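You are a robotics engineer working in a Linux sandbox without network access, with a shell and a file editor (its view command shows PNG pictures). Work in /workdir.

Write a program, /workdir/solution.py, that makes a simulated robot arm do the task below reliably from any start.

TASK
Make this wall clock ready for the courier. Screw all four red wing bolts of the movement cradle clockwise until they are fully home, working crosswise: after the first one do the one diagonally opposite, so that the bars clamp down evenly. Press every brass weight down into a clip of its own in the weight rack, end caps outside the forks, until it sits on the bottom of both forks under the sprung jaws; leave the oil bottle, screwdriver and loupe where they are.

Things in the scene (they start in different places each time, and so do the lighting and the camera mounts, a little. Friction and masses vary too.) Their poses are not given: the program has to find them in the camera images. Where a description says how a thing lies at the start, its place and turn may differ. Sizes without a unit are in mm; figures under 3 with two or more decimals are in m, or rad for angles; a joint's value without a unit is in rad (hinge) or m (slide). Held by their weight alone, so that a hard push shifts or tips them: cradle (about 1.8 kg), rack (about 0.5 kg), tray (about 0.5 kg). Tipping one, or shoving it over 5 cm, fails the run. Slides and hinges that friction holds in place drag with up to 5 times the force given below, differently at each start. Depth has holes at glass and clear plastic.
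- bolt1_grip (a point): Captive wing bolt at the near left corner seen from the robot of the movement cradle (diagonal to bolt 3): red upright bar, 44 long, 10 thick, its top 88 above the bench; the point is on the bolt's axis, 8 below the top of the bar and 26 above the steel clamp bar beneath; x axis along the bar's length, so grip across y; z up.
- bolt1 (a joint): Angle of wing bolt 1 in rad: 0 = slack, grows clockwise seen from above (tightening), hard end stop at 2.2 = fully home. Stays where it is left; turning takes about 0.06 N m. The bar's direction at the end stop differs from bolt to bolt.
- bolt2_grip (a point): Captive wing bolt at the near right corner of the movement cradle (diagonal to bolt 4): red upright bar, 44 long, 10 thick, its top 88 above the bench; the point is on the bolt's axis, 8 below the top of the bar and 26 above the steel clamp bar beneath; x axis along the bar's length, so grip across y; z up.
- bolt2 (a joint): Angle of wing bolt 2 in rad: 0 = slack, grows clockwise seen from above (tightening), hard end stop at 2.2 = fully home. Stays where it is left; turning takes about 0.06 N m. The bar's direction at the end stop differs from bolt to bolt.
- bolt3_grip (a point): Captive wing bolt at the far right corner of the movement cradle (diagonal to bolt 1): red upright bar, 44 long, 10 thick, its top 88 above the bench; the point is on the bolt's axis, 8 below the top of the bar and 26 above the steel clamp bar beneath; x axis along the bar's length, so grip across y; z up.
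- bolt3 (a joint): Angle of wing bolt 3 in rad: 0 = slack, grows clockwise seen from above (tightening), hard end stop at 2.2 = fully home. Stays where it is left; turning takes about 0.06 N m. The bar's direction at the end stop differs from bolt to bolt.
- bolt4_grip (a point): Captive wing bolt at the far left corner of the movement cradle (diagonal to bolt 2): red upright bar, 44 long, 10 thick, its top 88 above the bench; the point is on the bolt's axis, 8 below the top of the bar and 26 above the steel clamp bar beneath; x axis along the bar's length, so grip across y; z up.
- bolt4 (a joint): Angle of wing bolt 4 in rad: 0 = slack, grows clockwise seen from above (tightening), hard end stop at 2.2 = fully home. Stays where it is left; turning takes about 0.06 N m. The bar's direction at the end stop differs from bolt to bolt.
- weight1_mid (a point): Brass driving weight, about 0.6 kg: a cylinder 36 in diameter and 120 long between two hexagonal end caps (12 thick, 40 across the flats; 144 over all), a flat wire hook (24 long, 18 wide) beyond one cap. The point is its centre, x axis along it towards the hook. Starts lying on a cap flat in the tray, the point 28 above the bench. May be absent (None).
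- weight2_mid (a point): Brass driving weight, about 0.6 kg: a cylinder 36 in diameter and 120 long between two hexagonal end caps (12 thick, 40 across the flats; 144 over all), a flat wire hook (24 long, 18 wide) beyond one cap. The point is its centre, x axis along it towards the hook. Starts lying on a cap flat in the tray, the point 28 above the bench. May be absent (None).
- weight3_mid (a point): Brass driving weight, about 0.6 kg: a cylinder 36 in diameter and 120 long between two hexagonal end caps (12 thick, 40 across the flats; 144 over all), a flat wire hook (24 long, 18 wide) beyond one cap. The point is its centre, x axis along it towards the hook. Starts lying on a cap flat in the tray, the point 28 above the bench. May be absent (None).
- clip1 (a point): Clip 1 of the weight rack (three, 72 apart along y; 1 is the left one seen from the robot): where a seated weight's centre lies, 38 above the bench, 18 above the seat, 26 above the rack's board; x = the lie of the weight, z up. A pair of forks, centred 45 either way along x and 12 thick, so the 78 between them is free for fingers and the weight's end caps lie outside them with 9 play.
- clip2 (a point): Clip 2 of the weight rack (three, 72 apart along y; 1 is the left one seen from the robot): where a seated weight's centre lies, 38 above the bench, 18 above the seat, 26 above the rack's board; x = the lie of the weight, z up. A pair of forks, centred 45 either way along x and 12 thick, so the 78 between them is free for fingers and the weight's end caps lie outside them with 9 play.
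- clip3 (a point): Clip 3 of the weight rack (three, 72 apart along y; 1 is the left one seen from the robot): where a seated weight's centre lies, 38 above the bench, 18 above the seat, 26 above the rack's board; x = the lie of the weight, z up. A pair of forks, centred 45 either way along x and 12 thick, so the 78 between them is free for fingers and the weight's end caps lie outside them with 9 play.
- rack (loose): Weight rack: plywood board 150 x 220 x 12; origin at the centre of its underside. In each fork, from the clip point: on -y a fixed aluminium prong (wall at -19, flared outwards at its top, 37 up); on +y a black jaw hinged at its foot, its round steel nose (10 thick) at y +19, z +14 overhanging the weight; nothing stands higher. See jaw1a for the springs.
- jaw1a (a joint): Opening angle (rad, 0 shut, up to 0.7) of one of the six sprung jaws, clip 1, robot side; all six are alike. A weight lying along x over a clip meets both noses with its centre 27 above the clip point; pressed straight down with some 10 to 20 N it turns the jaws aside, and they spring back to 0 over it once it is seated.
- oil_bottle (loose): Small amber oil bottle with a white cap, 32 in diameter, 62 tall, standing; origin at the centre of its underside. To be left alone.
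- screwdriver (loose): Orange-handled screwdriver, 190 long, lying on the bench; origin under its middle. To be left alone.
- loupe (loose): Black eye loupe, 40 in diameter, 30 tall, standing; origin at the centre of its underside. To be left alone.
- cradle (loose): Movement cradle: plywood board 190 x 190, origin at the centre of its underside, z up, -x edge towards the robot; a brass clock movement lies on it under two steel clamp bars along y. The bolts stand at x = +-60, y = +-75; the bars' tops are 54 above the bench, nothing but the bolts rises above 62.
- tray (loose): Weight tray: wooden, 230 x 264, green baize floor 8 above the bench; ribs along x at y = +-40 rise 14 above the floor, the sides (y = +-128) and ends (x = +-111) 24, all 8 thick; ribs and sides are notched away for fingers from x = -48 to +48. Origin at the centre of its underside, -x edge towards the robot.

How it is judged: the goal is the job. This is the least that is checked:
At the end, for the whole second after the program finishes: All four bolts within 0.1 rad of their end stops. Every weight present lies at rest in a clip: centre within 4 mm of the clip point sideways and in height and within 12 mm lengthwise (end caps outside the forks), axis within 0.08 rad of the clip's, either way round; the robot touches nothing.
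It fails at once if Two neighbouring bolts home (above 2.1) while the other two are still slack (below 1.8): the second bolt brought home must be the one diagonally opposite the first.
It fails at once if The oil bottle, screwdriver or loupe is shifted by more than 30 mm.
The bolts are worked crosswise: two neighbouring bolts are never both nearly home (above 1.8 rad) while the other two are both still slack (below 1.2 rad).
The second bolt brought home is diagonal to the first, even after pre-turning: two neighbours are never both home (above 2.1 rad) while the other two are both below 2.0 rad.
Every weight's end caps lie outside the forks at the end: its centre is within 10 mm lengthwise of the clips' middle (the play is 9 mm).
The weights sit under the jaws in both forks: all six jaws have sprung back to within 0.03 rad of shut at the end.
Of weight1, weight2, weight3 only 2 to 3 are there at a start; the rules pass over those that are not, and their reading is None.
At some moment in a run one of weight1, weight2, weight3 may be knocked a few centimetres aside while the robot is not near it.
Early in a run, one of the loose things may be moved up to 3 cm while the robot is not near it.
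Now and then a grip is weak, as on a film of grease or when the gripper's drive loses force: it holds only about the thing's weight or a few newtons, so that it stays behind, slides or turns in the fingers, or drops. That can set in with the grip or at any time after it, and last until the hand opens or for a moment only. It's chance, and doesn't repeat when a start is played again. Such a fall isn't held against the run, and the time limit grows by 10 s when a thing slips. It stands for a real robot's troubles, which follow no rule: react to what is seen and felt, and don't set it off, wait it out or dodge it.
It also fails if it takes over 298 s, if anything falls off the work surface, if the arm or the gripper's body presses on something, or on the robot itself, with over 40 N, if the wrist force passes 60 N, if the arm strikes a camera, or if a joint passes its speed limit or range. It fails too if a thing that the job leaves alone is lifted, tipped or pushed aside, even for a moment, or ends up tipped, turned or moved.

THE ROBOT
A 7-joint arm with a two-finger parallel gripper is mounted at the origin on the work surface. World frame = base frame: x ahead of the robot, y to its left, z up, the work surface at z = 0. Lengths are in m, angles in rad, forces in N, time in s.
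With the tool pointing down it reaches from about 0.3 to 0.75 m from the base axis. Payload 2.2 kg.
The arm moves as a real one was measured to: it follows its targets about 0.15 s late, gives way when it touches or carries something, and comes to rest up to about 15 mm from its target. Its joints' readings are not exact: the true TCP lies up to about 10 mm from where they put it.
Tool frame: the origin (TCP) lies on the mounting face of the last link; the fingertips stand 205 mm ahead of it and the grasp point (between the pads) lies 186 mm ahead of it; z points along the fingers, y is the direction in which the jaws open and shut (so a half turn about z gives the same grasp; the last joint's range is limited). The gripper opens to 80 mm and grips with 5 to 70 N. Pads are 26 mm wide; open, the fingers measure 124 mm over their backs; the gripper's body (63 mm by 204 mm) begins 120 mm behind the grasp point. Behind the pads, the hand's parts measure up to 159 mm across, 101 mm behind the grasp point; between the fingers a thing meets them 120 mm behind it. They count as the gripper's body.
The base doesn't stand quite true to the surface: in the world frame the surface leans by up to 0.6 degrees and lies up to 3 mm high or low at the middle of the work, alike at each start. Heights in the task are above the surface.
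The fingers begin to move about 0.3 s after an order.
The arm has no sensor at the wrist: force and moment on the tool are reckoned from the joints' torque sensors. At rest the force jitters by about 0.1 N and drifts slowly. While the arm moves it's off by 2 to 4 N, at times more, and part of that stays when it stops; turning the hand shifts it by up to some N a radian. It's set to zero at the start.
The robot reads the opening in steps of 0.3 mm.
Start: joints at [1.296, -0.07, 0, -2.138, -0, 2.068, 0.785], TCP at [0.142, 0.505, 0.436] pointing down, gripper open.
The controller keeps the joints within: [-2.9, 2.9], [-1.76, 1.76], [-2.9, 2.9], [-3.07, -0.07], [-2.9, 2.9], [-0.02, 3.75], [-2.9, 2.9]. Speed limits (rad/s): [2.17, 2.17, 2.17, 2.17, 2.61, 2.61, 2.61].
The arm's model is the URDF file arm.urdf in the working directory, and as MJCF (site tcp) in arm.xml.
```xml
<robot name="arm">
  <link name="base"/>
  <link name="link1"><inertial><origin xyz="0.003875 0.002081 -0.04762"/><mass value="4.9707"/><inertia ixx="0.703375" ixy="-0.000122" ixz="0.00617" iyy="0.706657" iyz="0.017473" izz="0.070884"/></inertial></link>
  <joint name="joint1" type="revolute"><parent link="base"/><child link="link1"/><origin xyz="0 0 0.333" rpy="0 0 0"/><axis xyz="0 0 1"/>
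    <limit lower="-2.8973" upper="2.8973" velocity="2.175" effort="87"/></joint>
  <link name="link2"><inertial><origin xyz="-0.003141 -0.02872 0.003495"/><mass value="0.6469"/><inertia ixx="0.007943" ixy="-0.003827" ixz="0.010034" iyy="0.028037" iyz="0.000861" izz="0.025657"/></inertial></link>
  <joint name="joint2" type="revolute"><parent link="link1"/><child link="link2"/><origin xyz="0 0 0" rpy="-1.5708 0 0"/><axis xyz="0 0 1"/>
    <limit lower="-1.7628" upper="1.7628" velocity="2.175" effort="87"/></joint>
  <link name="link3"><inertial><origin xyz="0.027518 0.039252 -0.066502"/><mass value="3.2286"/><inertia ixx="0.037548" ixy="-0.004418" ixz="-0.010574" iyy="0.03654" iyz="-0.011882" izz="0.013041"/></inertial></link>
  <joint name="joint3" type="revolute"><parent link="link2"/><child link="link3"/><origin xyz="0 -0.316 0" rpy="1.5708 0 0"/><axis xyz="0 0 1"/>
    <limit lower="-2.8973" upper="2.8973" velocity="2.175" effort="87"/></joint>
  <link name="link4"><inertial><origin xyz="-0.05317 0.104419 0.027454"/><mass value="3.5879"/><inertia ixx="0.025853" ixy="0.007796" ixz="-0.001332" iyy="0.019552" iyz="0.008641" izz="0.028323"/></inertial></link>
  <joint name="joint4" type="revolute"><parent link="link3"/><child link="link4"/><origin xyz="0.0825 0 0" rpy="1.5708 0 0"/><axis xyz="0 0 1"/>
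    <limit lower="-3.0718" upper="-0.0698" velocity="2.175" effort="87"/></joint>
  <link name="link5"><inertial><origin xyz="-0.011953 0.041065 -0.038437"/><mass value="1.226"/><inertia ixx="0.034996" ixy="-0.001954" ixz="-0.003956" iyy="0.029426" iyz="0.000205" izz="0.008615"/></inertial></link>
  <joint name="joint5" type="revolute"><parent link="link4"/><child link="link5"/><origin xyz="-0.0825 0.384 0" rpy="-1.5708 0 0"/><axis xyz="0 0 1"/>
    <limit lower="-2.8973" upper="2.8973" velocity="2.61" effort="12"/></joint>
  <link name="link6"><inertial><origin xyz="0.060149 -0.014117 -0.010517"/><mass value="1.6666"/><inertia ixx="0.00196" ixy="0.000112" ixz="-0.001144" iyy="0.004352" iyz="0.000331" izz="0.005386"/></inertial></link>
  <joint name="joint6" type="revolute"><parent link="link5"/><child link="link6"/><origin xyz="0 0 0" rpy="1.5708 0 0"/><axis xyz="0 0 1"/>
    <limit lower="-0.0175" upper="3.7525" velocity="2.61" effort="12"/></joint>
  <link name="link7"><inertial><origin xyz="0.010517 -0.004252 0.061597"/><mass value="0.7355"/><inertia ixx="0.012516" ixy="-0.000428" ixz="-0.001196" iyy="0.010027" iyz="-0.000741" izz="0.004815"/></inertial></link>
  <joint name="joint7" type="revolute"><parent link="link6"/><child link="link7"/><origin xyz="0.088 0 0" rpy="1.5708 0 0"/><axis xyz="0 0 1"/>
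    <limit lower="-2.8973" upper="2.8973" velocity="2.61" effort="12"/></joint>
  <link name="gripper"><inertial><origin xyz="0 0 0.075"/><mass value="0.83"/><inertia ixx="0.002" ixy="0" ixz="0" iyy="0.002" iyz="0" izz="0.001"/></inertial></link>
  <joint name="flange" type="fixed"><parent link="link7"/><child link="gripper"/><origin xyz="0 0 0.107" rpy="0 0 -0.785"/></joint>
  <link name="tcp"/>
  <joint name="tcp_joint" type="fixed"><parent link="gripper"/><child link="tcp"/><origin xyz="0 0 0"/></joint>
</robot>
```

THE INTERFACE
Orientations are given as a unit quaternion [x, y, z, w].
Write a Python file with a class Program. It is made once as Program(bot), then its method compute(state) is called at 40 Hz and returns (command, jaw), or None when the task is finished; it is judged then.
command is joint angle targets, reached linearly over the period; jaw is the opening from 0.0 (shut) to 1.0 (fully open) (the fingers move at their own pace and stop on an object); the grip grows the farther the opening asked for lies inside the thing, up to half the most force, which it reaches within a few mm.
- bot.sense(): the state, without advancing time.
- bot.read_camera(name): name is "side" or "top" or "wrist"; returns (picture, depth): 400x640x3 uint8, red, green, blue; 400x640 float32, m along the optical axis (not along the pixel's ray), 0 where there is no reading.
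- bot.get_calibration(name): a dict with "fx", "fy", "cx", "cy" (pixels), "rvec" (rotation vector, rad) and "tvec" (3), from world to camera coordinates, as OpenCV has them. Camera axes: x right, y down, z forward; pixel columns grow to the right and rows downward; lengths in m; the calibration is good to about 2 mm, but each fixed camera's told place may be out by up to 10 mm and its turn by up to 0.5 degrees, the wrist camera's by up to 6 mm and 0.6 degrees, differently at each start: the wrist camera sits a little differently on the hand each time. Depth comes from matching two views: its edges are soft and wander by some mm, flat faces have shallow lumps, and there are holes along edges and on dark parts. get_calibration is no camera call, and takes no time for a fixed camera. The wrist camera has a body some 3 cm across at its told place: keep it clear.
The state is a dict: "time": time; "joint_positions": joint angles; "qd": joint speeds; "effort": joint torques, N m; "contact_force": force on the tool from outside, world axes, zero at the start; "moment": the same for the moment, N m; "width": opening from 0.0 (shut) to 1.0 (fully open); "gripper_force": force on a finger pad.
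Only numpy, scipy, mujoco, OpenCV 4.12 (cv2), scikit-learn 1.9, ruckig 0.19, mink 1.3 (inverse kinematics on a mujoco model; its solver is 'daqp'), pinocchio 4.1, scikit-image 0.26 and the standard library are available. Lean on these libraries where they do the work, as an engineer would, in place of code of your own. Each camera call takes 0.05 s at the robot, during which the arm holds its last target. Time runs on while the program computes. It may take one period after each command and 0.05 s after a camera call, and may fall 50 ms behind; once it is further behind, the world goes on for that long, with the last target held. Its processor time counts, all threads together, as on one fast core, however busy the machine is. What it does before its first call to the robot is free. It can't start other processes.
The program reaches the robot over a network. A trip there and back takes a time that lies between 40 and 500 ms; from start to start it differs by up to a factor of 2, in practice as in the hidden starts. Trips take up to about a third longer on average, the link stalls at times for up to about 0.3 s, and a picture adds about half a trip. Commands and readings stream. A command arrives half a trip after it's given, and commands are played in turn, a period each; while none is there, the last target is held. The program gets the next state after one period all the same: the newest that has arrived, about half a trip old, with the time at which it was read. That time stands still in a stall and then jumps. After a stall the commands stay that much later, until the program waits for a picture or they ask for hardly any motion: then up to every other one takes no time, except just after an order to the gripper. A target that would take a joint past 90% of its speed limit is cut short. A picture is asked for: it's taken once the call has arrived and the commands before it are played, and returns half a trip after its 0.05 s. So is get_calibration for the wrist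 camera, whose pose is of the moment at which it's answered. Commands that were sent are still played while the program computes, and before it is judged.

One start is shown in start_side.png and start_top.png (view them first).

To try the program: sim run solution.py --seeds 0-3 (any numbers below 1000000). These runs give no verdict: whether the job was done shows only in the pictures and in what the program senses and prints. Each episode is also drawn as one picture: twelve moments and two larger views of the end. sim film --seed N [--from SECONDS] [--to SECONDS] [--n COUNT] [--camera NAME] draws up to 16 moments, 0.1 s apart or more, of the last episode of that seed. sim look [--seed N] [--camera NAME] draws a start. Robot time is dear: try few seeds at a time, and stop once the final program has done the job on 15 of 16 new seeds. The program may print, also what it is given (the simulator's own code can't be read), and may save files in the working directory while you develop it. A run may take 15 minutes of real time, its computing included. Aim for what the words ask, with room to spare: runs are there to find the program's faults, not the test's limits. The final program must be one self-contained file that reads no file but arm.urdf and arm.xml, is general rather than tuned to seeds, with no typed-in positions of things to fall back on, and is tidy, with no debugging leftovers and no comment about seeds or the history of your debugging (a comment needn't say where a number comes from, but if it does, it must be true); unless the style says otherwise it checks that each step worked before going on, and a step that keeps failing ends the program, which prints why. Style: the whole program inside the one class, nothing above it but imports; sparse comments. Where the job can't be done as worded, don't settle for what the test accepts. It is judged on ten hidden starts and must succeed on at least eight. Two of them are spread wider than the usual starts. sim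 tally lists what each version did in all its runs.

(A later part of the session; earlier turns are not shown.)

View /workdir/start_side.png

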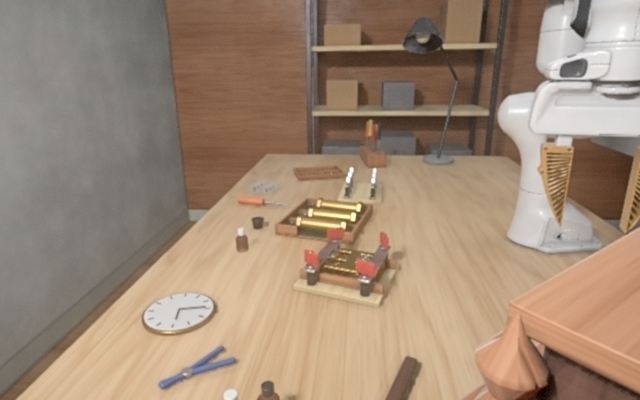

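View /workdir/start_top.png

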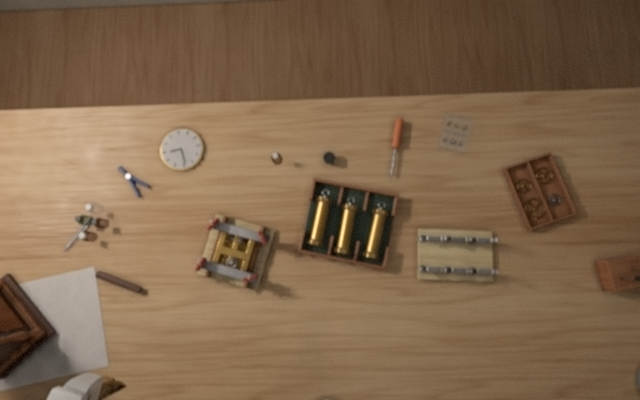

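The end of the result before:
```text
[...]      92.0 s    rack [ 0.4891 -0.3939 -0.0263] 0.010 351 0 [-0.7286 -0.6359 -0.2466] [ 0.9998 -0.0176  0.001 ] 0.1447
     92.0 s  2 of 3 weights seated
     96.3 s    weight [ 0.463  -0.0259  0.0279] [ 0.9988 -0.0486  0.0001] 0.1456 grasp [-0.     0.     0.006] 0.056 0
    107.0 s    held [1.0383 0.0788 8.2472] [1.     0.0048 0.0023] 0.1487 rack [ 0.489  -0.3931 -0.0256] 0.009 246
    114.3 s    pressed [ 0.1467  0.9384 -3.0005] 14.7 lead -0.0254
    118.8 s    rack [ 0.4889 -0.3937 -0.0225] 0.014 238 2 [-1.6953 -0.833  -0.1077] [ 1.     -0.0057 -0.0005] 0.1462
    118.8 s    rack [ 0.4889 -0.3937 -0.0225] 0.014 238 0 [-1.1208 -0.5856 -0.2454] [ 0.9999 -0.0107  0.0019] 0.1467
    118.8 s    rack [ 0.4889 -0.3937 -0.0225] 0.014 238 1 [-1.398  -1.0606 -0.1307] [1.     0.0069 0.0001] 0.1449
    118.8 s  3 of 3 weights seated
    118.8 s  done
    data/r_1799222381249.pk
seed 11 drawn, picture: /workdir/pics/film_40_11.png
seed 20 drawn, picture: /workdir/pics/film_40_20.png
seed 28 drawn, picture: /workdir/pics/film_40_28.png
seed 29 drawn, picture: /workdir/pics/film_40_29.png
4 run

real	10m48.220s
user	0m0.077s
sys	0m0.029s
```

```bash
cd /workdir; cp solution.py dev/with_dbg.py; sed -i '/#DBG$/d' solution.py; awk 'length>120{print FILENAME": "FNR": "length}' solution.py; cat solution.py | sed -n '1,420p'
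```

```text
solution.py: 247: 122
solution.py: 357: 123
solution.py: 382: 123
solution.py: 420: 131
solution.py: 438: 136
solution.py: 447: 130
solution.py: 484: 131
solution.py: 505: 125
solution.py: 601: 122
solution.py: 632: 123
solution.py: 640: 124
solution.py: 650: 130
solution.py: 667: 121
solution.py: 691: 125
solution.py: 701: 126
from collections import deque
from itertools import product
from types import SimpleNamespace

import cv2
import mink
import mujoco
import numpy as np
import ruckig
from scipy import fft
from scipy.optimize import least_squares
from scipy.spatial import cKDTree
from scipy.spatial.transform import Rotation
from sklearn.cluster import DBSCAN


class Program:
    """Tightens the cradle's bolts crosswise, then presses the weights into the rack.

    Steps are generators that yield once per control period. Things and goals are given in the
    bench frame (z = 0 on the bench), which every wrist picture ties afresh to the arm's own frame.
    """

    class Failed(Exception):
        pass

    DT = 0.025
    GRASP, TIPS, OPENING = 0.186, 0.205, 0.080
    GRIP, WRIST_RANGE = 35.0, 2.82

    # The fingers as the depth camera sees them, measured from the grasp point.
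    FACE_X, FACE_TAPER = 0.0115, 0.011
    WEDGE_APEX, WEDGE_SLOPE = 0.020, 0.41

    # The arm as a spring with dry friction in its joints.
    JOINT_STIFFNESS = np.array([40., 30, 50, 25, 35, 25, 10])
    TOOL_STIFFNESS = np.array([400., 400, 400, 15, 15, 15])
    FRICTION = np.array([0.55, 0.76, 0.53, 0.55, 0.73, 0.82, 0.46])
    BIAS = np.array([0.14, -0.9, 0.05, 0.45, 0.17, -0.05, 0.14])
    LEVER = np.array([0.5, 0.55, 0.5, 0.45, 0.25, 0.3, 0.1])

    BOLTS = {1: (-0.06, 0.075), 3: (0.06, -0.075), 2: (-0.06, -0.075), 4: (0.06, 0.075)}
    BOLT_TOP, BOLT_TRAVEL = 0.088, 2.2
    CLIPS, CLIP_Z = (0.072, 0.0, -0.072), 0.038
    RADIUS, HALF_LENGTH, WEIGHT = 0.018, 0.072, 5.9
    CARRY_Z = 0.135

    # Rough shapes as (x, y, half x, half y, top).
    SHAPES = {
        "cradle": [(0, 0, .095, .095, .012), (0, 0, .06, .055, .04)]
        + [(x, 0, .012, .088, .054) for x in (-.06, .06)]
        + [(x, y, .012, .012, .075) for x in (-.06, .06) for y in (-.075, .075)],
        "rack": [(0, 0, .075, .11, .012)]
        + [(x, y + dy, .006, .007, .05) for x in (-.045, .045) for y in (-.072, 0, .072) for dy in (-.023, .023)],
        "tray": [(0, 0, .115, .132, .03), (0, 0, .048, .132, .008), (0, 0, .107, .124, .01)]
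        + [(0, y, .08, .02, .03) for y in (-.08, 0, .08)],
    }

    def __init__(self, bot):
        self.bot = bot
        self.model = mujoco.MjModel.from_xml_path("arm.xml")
        self.data = mujoco.MjData(self.model)
        self.config = mink.Configuration(self.model)
        self.tool_task = mink.FrameTask("tcp", "site", position_cost=1.0, orientation_cost=0.5)
        self.elbow_task = mink.PostureTask(self.model, cost=[0, 0, 0.1, 0, 0, 0, 0])
        self.elbow_task.set_target(np.zeros(7))
        self.limits = [mink.ConfigurationLimit(self.model, min_distance_from_limits=0.06)]

        self.state = bot.sense()
        self.q = np.array(self.state["joint_positions"])
        point, rot, _, _ = self.kinematics(self.q)
        self.pose = np.r_[point, np.arctan2(rot[1, 0], rot[0, 0]), 0, 0]     # grasp point, yaw, tilt
        self.trail = deque([self.q] * 3, maxlen=32)
        self.recent = deque([self.state] * 2, maxlen=6)
        self.slip, self.smooth_slip, self.trim = np.zeros(7), np.zeros(7), np.zeros(7)
        self.servo = True
        self.lift = 0.0
        self.gap = self.OPENING
        self.lean, self.shift = np.eye(3), np.zeros(3)
        self.mount = None
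        self.places = {}
        self.job = self.run()

    def compute(self, state):
        self.state = state
        self.recent.append(state)
        try:
            next(self.job)
        except StopIteration:
            return None
        except self.Failed as reason:
            print(f"Stopped at {state['time']:.0f} s: {reason}")
            return None
        return self.command(), self.gap / self.OPENING

    def report(self, text):
        print(f"{self.state['time']:5.1f} s  {text}")

    # ---------------------------------------------------------------- arm

    @staticmethod
    def turn_z(angle):
        return Rotation.from_rotvec([0, 0, angle]).as_matrix()

    @staticmethod
    def wrap(angle, period=np.pi):
        return (angle + period / 2) % period - period / 2

    def tool_rotation(self, pose):
        return Rotation.from_rotvec([pose[4], pose[5], 0]).as_matrix() @ self.turn_z(pose[3]) * [1, -1, -1]

    def kinematics(self, q):
        """Grasp point, tool rotation, and the Jacobians of the TCP and of the grasp point."""
        self.data.qpos[:] = q
        mujoco.mj_kinematics(self.model, self.data)
        mujoco.mj_comPos(self.model, self.data)
        rot = self.data.site_xmat[0].reshape(3, 3).copy()
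        point = self.data.site_xpos[0] + self.GRASP * rot[:, 2]
        tcp, grasp = np.zeros((6, 7)), np.zeros((3, 7))
        mujoco.mj_jacSite(self.model, self.data, tcp[:3], tcp[3:], 0)
        mujoco.mj_jac(self.model, self.data, grasp, None, point, self.model.site_bodyid[0])
        return point, rot, tcp, grasp

    def solve_joints(self):
        rot = self.tool_rotation(self.pose)
        self.tool_task.set_target(mink.SE3.from_rotation_and_translation(
            mink.SO3.from_matrix(rot), self.pose[:3] - self.GRASP * rot[:, 2]))
        self.config.update(self.q)
        for _ in range(2):
            step = mink.solve_ik(self.config, [self.tool_task, self.elbow_task], 1.0, "daqp", 1e-4, limits=self.limits)
            self.config.integrate_inplace(step, 1.0)
        return self.config.q.copy()

    def command(self):
        """Joint targets, led by what friction, inertia and the load will take off them."""
        q = self.solve_joints()
        self.slip += (q - self.q) / 0.001
        self.q = q
        self.trail.append(q)
        _, _, tcp, grasp = self.kinematics(q)
        stiffness = np.diag(self.JOINT_STIFFNESS) + tcp.T * self.TOOL_STIFFNESS @ tcp
        if self.servo and self.fresh() and np.abs(self.state["qd"][:6]).max() < 0.12:
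            error = np.clip(self.path_error(), -0.02, 0.02)
            self.slip += 3000 * error * self.DT
            self.trim = np.clip(self.trim + 1.2 * stiffness @ error * self.DT, -4, 4)
        self.slip = np.clip(self.slip, -1, 1)
        self.smooth_slip += 0.3 * (self.slip - self.smooth_slip)
        acceleration = np.clip((q - 2 * self.trail[-2] + self.trail[-3]) / self.DT ** 2, -3, 3)
        inertial = np.zeros(7)
        mujoco.mj_forward(self.model, self.data)
        mujoco.mj_mulM(self.model, self.data, inertial, acceleration)
        torque = self.BIAS + self.FRICTION * self.smooth_slip + self.trim + inertial + grasp[2] * self.lift
        low, high = self.model.jnt_range.T
        return np.clip(q + np.linalg.solve(stiffness, torque), low + 0.02, high - 0.02)

    def fresh(self):
        return self.recent[-1]["time"] > self.recent[-2]["time"]

    def path_error(self):
        """Joint error to the nearest point of the recent path, so that mere lateness doesn't count."""
        expected = self.state["joint_positions"] + 0.1 * np.asarray(self.state["qd"])
        trail = np.array(self.trail)
        errors, steps = trail[:-1] - expected, np.diff(trail, axis=0)
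        weights = self.LEVER ** 2
        share = np.clip(-(errors * steps) @ weights / (steps ** 2 @ weights + 1e-14), 0, 1)
        errors += share[:, None] * steps
        return errors[np.argmin(errors ** 2 @ weights)]

    def grasp_point(self):
        return self.lean.T @ (self.kinematics(self.state["joint_positions"])[0] - self.shift)

    def planned_point(self):
        return self.lean.T @ (self.pose[:3] - self.shift)

    def felt(self, key):
        return np.mean([state[key] for state in self.recent], axis=0)

    def width(self):
        return self.state["width"] * self.OPENING

    def wrist_angle(self, point, yaw):
        return np.pi / 4 + np.arctan2(point[1], point[0]) - yaw

    def wait(self, seconds):
        for _ in range(round(seconds / self.DT)):
            yield

    def move(self, point, yaw=None, tilt=(0, 0), speed=0.3, stop=None):
        """Moves the grasp point, in an arc about the base. Returns False if stop() cut it short."""
        goal = np.r_[self.lean @ point + self.shift, self.pose[3] if yaw is None else yaw,
                     Rotation.from_matrix(self.lean).as_rotvec()[:2] + tilt]
        request = ruckig.InputParameter(6)
        request.current_position, request.target_position = (
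            [np.hypot(x, y), 0.5 * np.arctan2(y, x), *rest] for x, y, *rest in (self.pose, goal))
        request.max_velocity = [speed] * 3 + [1.3, 0.5, 0.5]
        request.max_acceleration = [0.6] * 3 + [3.0, 1.5, 1.5]
        request.max_jerk = [3.0] * 3 + [15.0] * 3
        request.synchronization = ruckig.Synchronization.Phase
        path = ruckig.Trajectory(6)
        ruckig.Ruckig(6).calculate(request, path)
        for time in np.arange(self.DT, path.duration + self.DT, self.DT):
            if stop and stop():
                return False
            radius, arc, *rest = path.at_time(min(time, path.duration))[0]
            self.pose = np.r_[radius * np.cos(2 * arc), radius * np.sin(2 * arc), rest]
            yield
        return True

    def settle(self, tolerance=0.001, stop=None):
        """Waits for the arm to rest on its goal. Returns False if it stays well short of it."""
        calm = 0
        for _ in range(140):
            if stop and stop():
                return False
            point, rot, _, _ = self.kinematics(self.state["joint_positions"])
            twist = Rotation.from_matrix(self.tool_rotation(self.pose) @ rot.T).magnitude()
            miss = max(np.linalg.norm(point - self.pose[:3]), 0.1 * twist)
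            calm = calm + self.fresh() if miss < tolerance and np.abs(self.state["qd"]).max() < 0.015 else 0
            if calm > 5:
                return True
            yield
        return miss < tolerance + 0.003

    def rise(self, height):
        point = self.planned_point()
        if point[2] < height:
            tilt = self.pose[4:] - Rotation.from_matrix(self.lean).as_rotvec()[:2]
            yield from self.move(np.r_[point[:2], height], tilt=tilt, speed=0.15)

    def lower(self, point, yaw=None, tilt=(0, 0), limit=10.0):
        """Guarded descent. Returns False if something is in the way."""
        rest = self.felt("contact_force")[2]

        def blocked():
            return self.felt("contact_force")[2] - rest > limit

        return ((yield from self.move(point, yaw, tilt, 0.04, blocked))
                and (yield from self.settle(0.0015, blocked)))

    def set_gap(self, gap):
        """Waits until the fingers have reached the gap, or have shut on something."""
        self.gap = gap
        steady = 0
        for _ in range(120):
            yield
            there = abs(self.width() - gap) < 0.003 or (gap == 0 and self.state["gripper_force"] > 2)
            steady = steady + self.fresh() if there and abs(self.recent[-2]["width"] - self.state["width"]) < 0.005 else 0
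            if steady > 4:
                return

    # ---------------------------------------------------------------- cameras

    def camera_pose(self, name):
        calibration = self.bot.get_calibration(name)
        rot = Rotation.from_rotvec(np.ravel(calibration["rvec"])).as_matrix().T
        v, u = np.mgrid[:400, :640]
        rays = np.stack([(u - calibration["cx"]) / calibration["fx"], (v - calibration["cy"]) / calibration["fy"],
                         np.ones(u.shape)], axis=-1).astype(np.float32)
        return rot, -rot @ np.ravel(calibration["tvec"]), rays

    def calibrate_wrist(self):
        """Finds the camera's place on the hand from the faces of the open fingers."""
        _, depth = self.bot.read_camera("wrist")
        rot, origin, self.rays = self.camera_pose("wrist")
        point, tool, _, _ = self.kinematics(self.bot.sense()["joint_positions"])
        rot, origin = tool.T @ rot, tool.T @ (origin - point)
        near = (depth > 0) & (depth < 0.23)
        solid = cv2.morphologyEx(near.astype(np.uint8), cv2.MORPH_CLOSE, np.ones((3, 3), np.uint8))
        near &= cv2.erode(solid, np.ones((5, 5), np.uint8)) > 0
        points = (self.rays[near] * depth[near, None]) @ rot.T + origin
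        points = points[(points[:, 2] > -0.096) & (points[:, 2] < 0.004)][::2]
        if len(points) < 1000:
            raise self.Failed("the wrist camera doesn't see the fingers")

        def corrected(fix, cloud):
            return Rotation.from_rotvec(fix[2:]).apply(cloud) + [fix[0], fix[1], 0]

        def off_side(cloud):
            return cloud[:, 0] - self.FACE_X + self.FACE_TAPER * cloud[:, 2]

        def off_pad(cloud):
            return np.abs(cloud[:, 1]) - self.OPENING / 2

        y = points[:, 1]
        fix = np.array([-np.percentile(off_side(points), 70),
                        -(np.percentile(y[y > 0], 2) + np.percentile(y[y < 0], 98)) / 2, 0, 0, 0])
        for _ in range(3):
            now = corrected(fix, points)
            pads = points[(off_side(now) < -0.005) & (np.abs(off_pad(now)) < 0.003)]
            sides = points[(np.abs(off_side(now)) < 0.003) & (off_pad(now) > 0.003)]
            fix = least_squares(lambda f: np.r_[off_pad(corrected(f, pads)), off_side(corrected(f, sides))],
                                fix, loss="soft_l1", f_scale=0.0005).x
        # The fingers are wedges: where their backs would meet the pads tells the height.
        now, rise = corrected(fix, points), 0.0
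        apex = now[:, 2] + off_pad(now) / self.WEDGE_SLOPE
        for _ in range(6):
            rise = self.WEDGE_APEX - np.percentile(apex[np.abs(now[:, 2] + rise + 0.0285) < 0.0225], 95)
        self.mount = Rotation.from_rotvec(fix[2:]).as_matrix() @ rot, corrected(fix, origin) + [0, 0, rise]

    def bench_plane(self, points):
        """The lowest well-supported plane near z = 0, as z = a x + b y + c."""
        points = points[np.abs(points[:, 2]) < 0.04]
        points = points[::max(1, len(points) // 4000)].astype(float)
        if len(points) < 300:
            raise self.Failed("the bench is not in view")
        design, z = np.c_[points[:, :2], np.ones(len(points))], points[:, 2]
        picks = np.random.default_rng(0).integers(len(points), size=(150, 3))
        planes = (np.linalg.pinv(design[picks]) @ z[picks, None])[..., 0]
        misses = z - planes @ design.T
        plane = planes[np.argmax((np.abs(misses) < 0.002).sum(1) - (misses < -0.005).sum(1))]
        for band in (0.004, 0.0025, 0.0025):
            keep = np.abs(z - design @ plane) < band
            plane = np.linalg.lstsq(design[keep], z[keep], rcond=None)[0]
        return plane

    def level(self, picture, depth, rays, rot, origin, pivot):
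        """A picture's points in the bench frame, and where that frame lies."""
        cloud = (rays * depth[..., None]) @ rot.T.astype(np.float32) + origin.astype(np.float32)
        a, b, c = self.bench_plane(cloud[::4, ::4][depth[::4, ::4] > 0])
        lean = Rotation.from_rotvec([b, -a, 0]).as_matrix()
        shift = np.r_[pivot, a * pivot[0] + b * pivot[1] + c] - lean @ np.r_[pivot, 0]
        cloud = (cloud - shift.astype(np.float32)) @ lean.astype(np.float32)
        return SimpleNamespace(picture=picture, cloud=cloud, valid=depth > 0, eye=lean.T @ (origin - shift),
                               lean=lean, shift=shift)

    def look_top(self):
        picture, depth = self.bot.read_camera("top")
        rot, origin, rays = self.camera_pose("top")
        return self.level(picture, depth, rays, rot, origin, np.array([0.5, 0.0]))

    def look(self):
        picture, depth = self.bot.read_camera("wrist")
        state = self.bot.sense()
        point, tool, _, _ = self.kinematics(state["joint_positions"])
        rot, origin = self.mount
        view = self.level(picture, depth, self.rays, tool @ rot, point + tool @ origin, point[:2])
        local = (self.rays * depth[..., None]) @ rot.T.astype(np.float32) + origin.astype(np.float32)
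        fingers = (view.valid & (np.abs(local[..., 0]) < 0.02) & (local[..., 2] < 0.022)
                   & (np.abs(local[..., 1]) > state["width"] * self.OPENING / 2 - 0.003))
        view.valid &= (cv2.dilate(fingers.astype(np.uint8), np.ones((9, 9), np.uint8)) == 0) & (local[..., 2] > -0.06)
        view.hand, view.tool = view.lean.T @ (point - view.shift), view.lean.T @ tool
        self.lean, self.shift = view.lean, view.shift
        return view

    def look_at(self, spot, yaw, height, ahead):
        """Takes a wrist picture with the spot that far ahead of the fingers."""
        yield from self.rise(min(height, 0.13))
        yield from self.move(np.r_[spot[:2] - ahead * self.turn_z(yaw)[:2, 0], height], yaw)
        yield from self.settle(0.006)
        return self.look()

    # ---------------------------------------------------------------- finding things

    def match(self, view, boxes, near=None, ceiling=0.1):
        """Rough (x, y, yaw) of a thing, from matching its shape against the view's height map."""
        cell, half = 0.004, 47
        low, high = (np.array([0.07, -0.8]), np.array([0.97, 0.8])) if near is None else (near[:2] - 0.27, near[:2] + 0.27)
        size = np.round((high - low) / cell).astype(int)
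        points = view.cloud[view.valid]
        points = points[(points[:, 2] > -0.03) & (points[:, 2] < ceiling)]
        index = np.round((points[:, :2] - low) / cell).astype(int)
        inside = ((index >= 0) & (index < size)).all(1)
        flat = np.ravel_multi_index(index[inside].T, size)
        count = np.bincount(flat, minlength=size.prod()).reshape(size)
        heights = np.bincount(flat, points[inside, 2], size.prod()).reshape(size) / np.maximum(count, 1)
        heights, seen = np.arctan(heights / 0.025).astype(np.float32), (count > 0).astype(np.float32)

        spectra = [fft.rfft2(image) for image in (seen, heights, heights ** 2)]
        grid = np.stack(np.mgrid[-half:half + 1, -half:half + 1], axis=-1) * cell
        best = (0.13, None)
        for yaw in np.arange(-1.5, 1.6, 0.1) if near is None else near[2] + np.arange(-0.32, 0.33, 0.04):
            x, y = np.moveaxis(grid @ self.turn_z(yaw)[:2, :2], -1, 0)
            shape = np.zeros(x.shape, np.float32)
            for box_x, box_y, half_x, half_y, top in boxes:
                shape[(np.abs(x - box_x) <= half_x) & (np.abs(y - box_y) <= half_y)] = np.arctan(top / 0.025)
            shape = cv2.GaussianBlur(shape, (0, 0), 1.0)
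            half_x, half_y = boxes[0][2:4]
            mask = (np.abs(x) < half_x + 0.016) & (np.abs(y) < half_y + 0.016)
            kernels = [fft.rfft2(mask * shape ** power, size).conj() for power in range(3)]
            spots = np.s_[:size[0] - 2 * half, :size[1] - 2 * half]
            support = fft.irfft2(spectra[0] * kernels[0], size)[spots]
            cost = fft.irfft2(spectra[2] * kernels[0] - 2 * spectra[1] * kernels[1] + spectra[0] * kernels[2], size)[spots]
            cost = np.where(support > 0.25 * mask.sum(), cost / np.maximum(support, 1), np.inf)
            spot = np.unravel_index(np.argmin(cost), cost.shape)
            if cost[spot] < best[0]:
                best = (cost[spot], np.r_[low + cell * np.add(spot, half), yaw])
        return best[1]

    def find_rack(self, view):
        """Fits the board's outline to the pixels on the step between bench and board."""
        guess = self.match(view, self.SHAPES["rack"][:1], self.places["rack"], ceiling=0.015)
        if guess is None:
            return None
        z = view.cloud[..., 2]
        tall = cv2.dilate((view.valid & (z > 0.018)).astype(np.uint8), np.ones((7, 7), np.uint8)) > 0
        step = view.cloud[view.valid & ~tall & (z > 0.004) & (z < 0.008)].astype(float)
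        on_top = step + (view.eye - step) * ((0.012 - step[:, 2]) / (view.eye[2] - step[:, 2]))[:, None]

        def outside(pose, keep):
            distances = [(np.abs((points[keep, :2] - pose[:2]) @ self.turn_z(pose[2])[:2, :2]) - (0.075, 0.11)).max(1)
                         for points in (step, on_top)]
            return np.minimum(*distances) - pose[3]

        pose = np.r_[guess, 0]
        for band in (0.008, 0.004, 0.003):
            keep = np.abs(outside(pose, slice(None))) < band
            if keep.sum() < 120:
                return None
            pose = least_squares(lambda p: np.r_[outside(p, keep), 2 * p[3]], pose, loss="soft_l1", f_scale=0.001).x
        edge = np.abs((step[keep, :2] - pose[:2]) @ self.turn_z(pose[2])[:2, :2]) - (0.075, 0.11)
        if np.bincount(edge.argmax(1), minlength=2).min() < 30:
            return None
        self.places["rack"] = pose[:3]
        return pose[:3]

    def find_bolt(self, view, near, reach):
        """(x, y, direction) of the top of the red bar nearest to a spot."""
        z = view.cloud[..., 2]
        top = view.valid & (np.abs(z - self.BOLT_TOP) < 0.006)
        count, labels = cv2.connectedComponents(cv2.morphologyEx(top.astype(np.uint8), cv2.MORPH_CLOSE, np.ones((3, 3), np.uint8)))
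```

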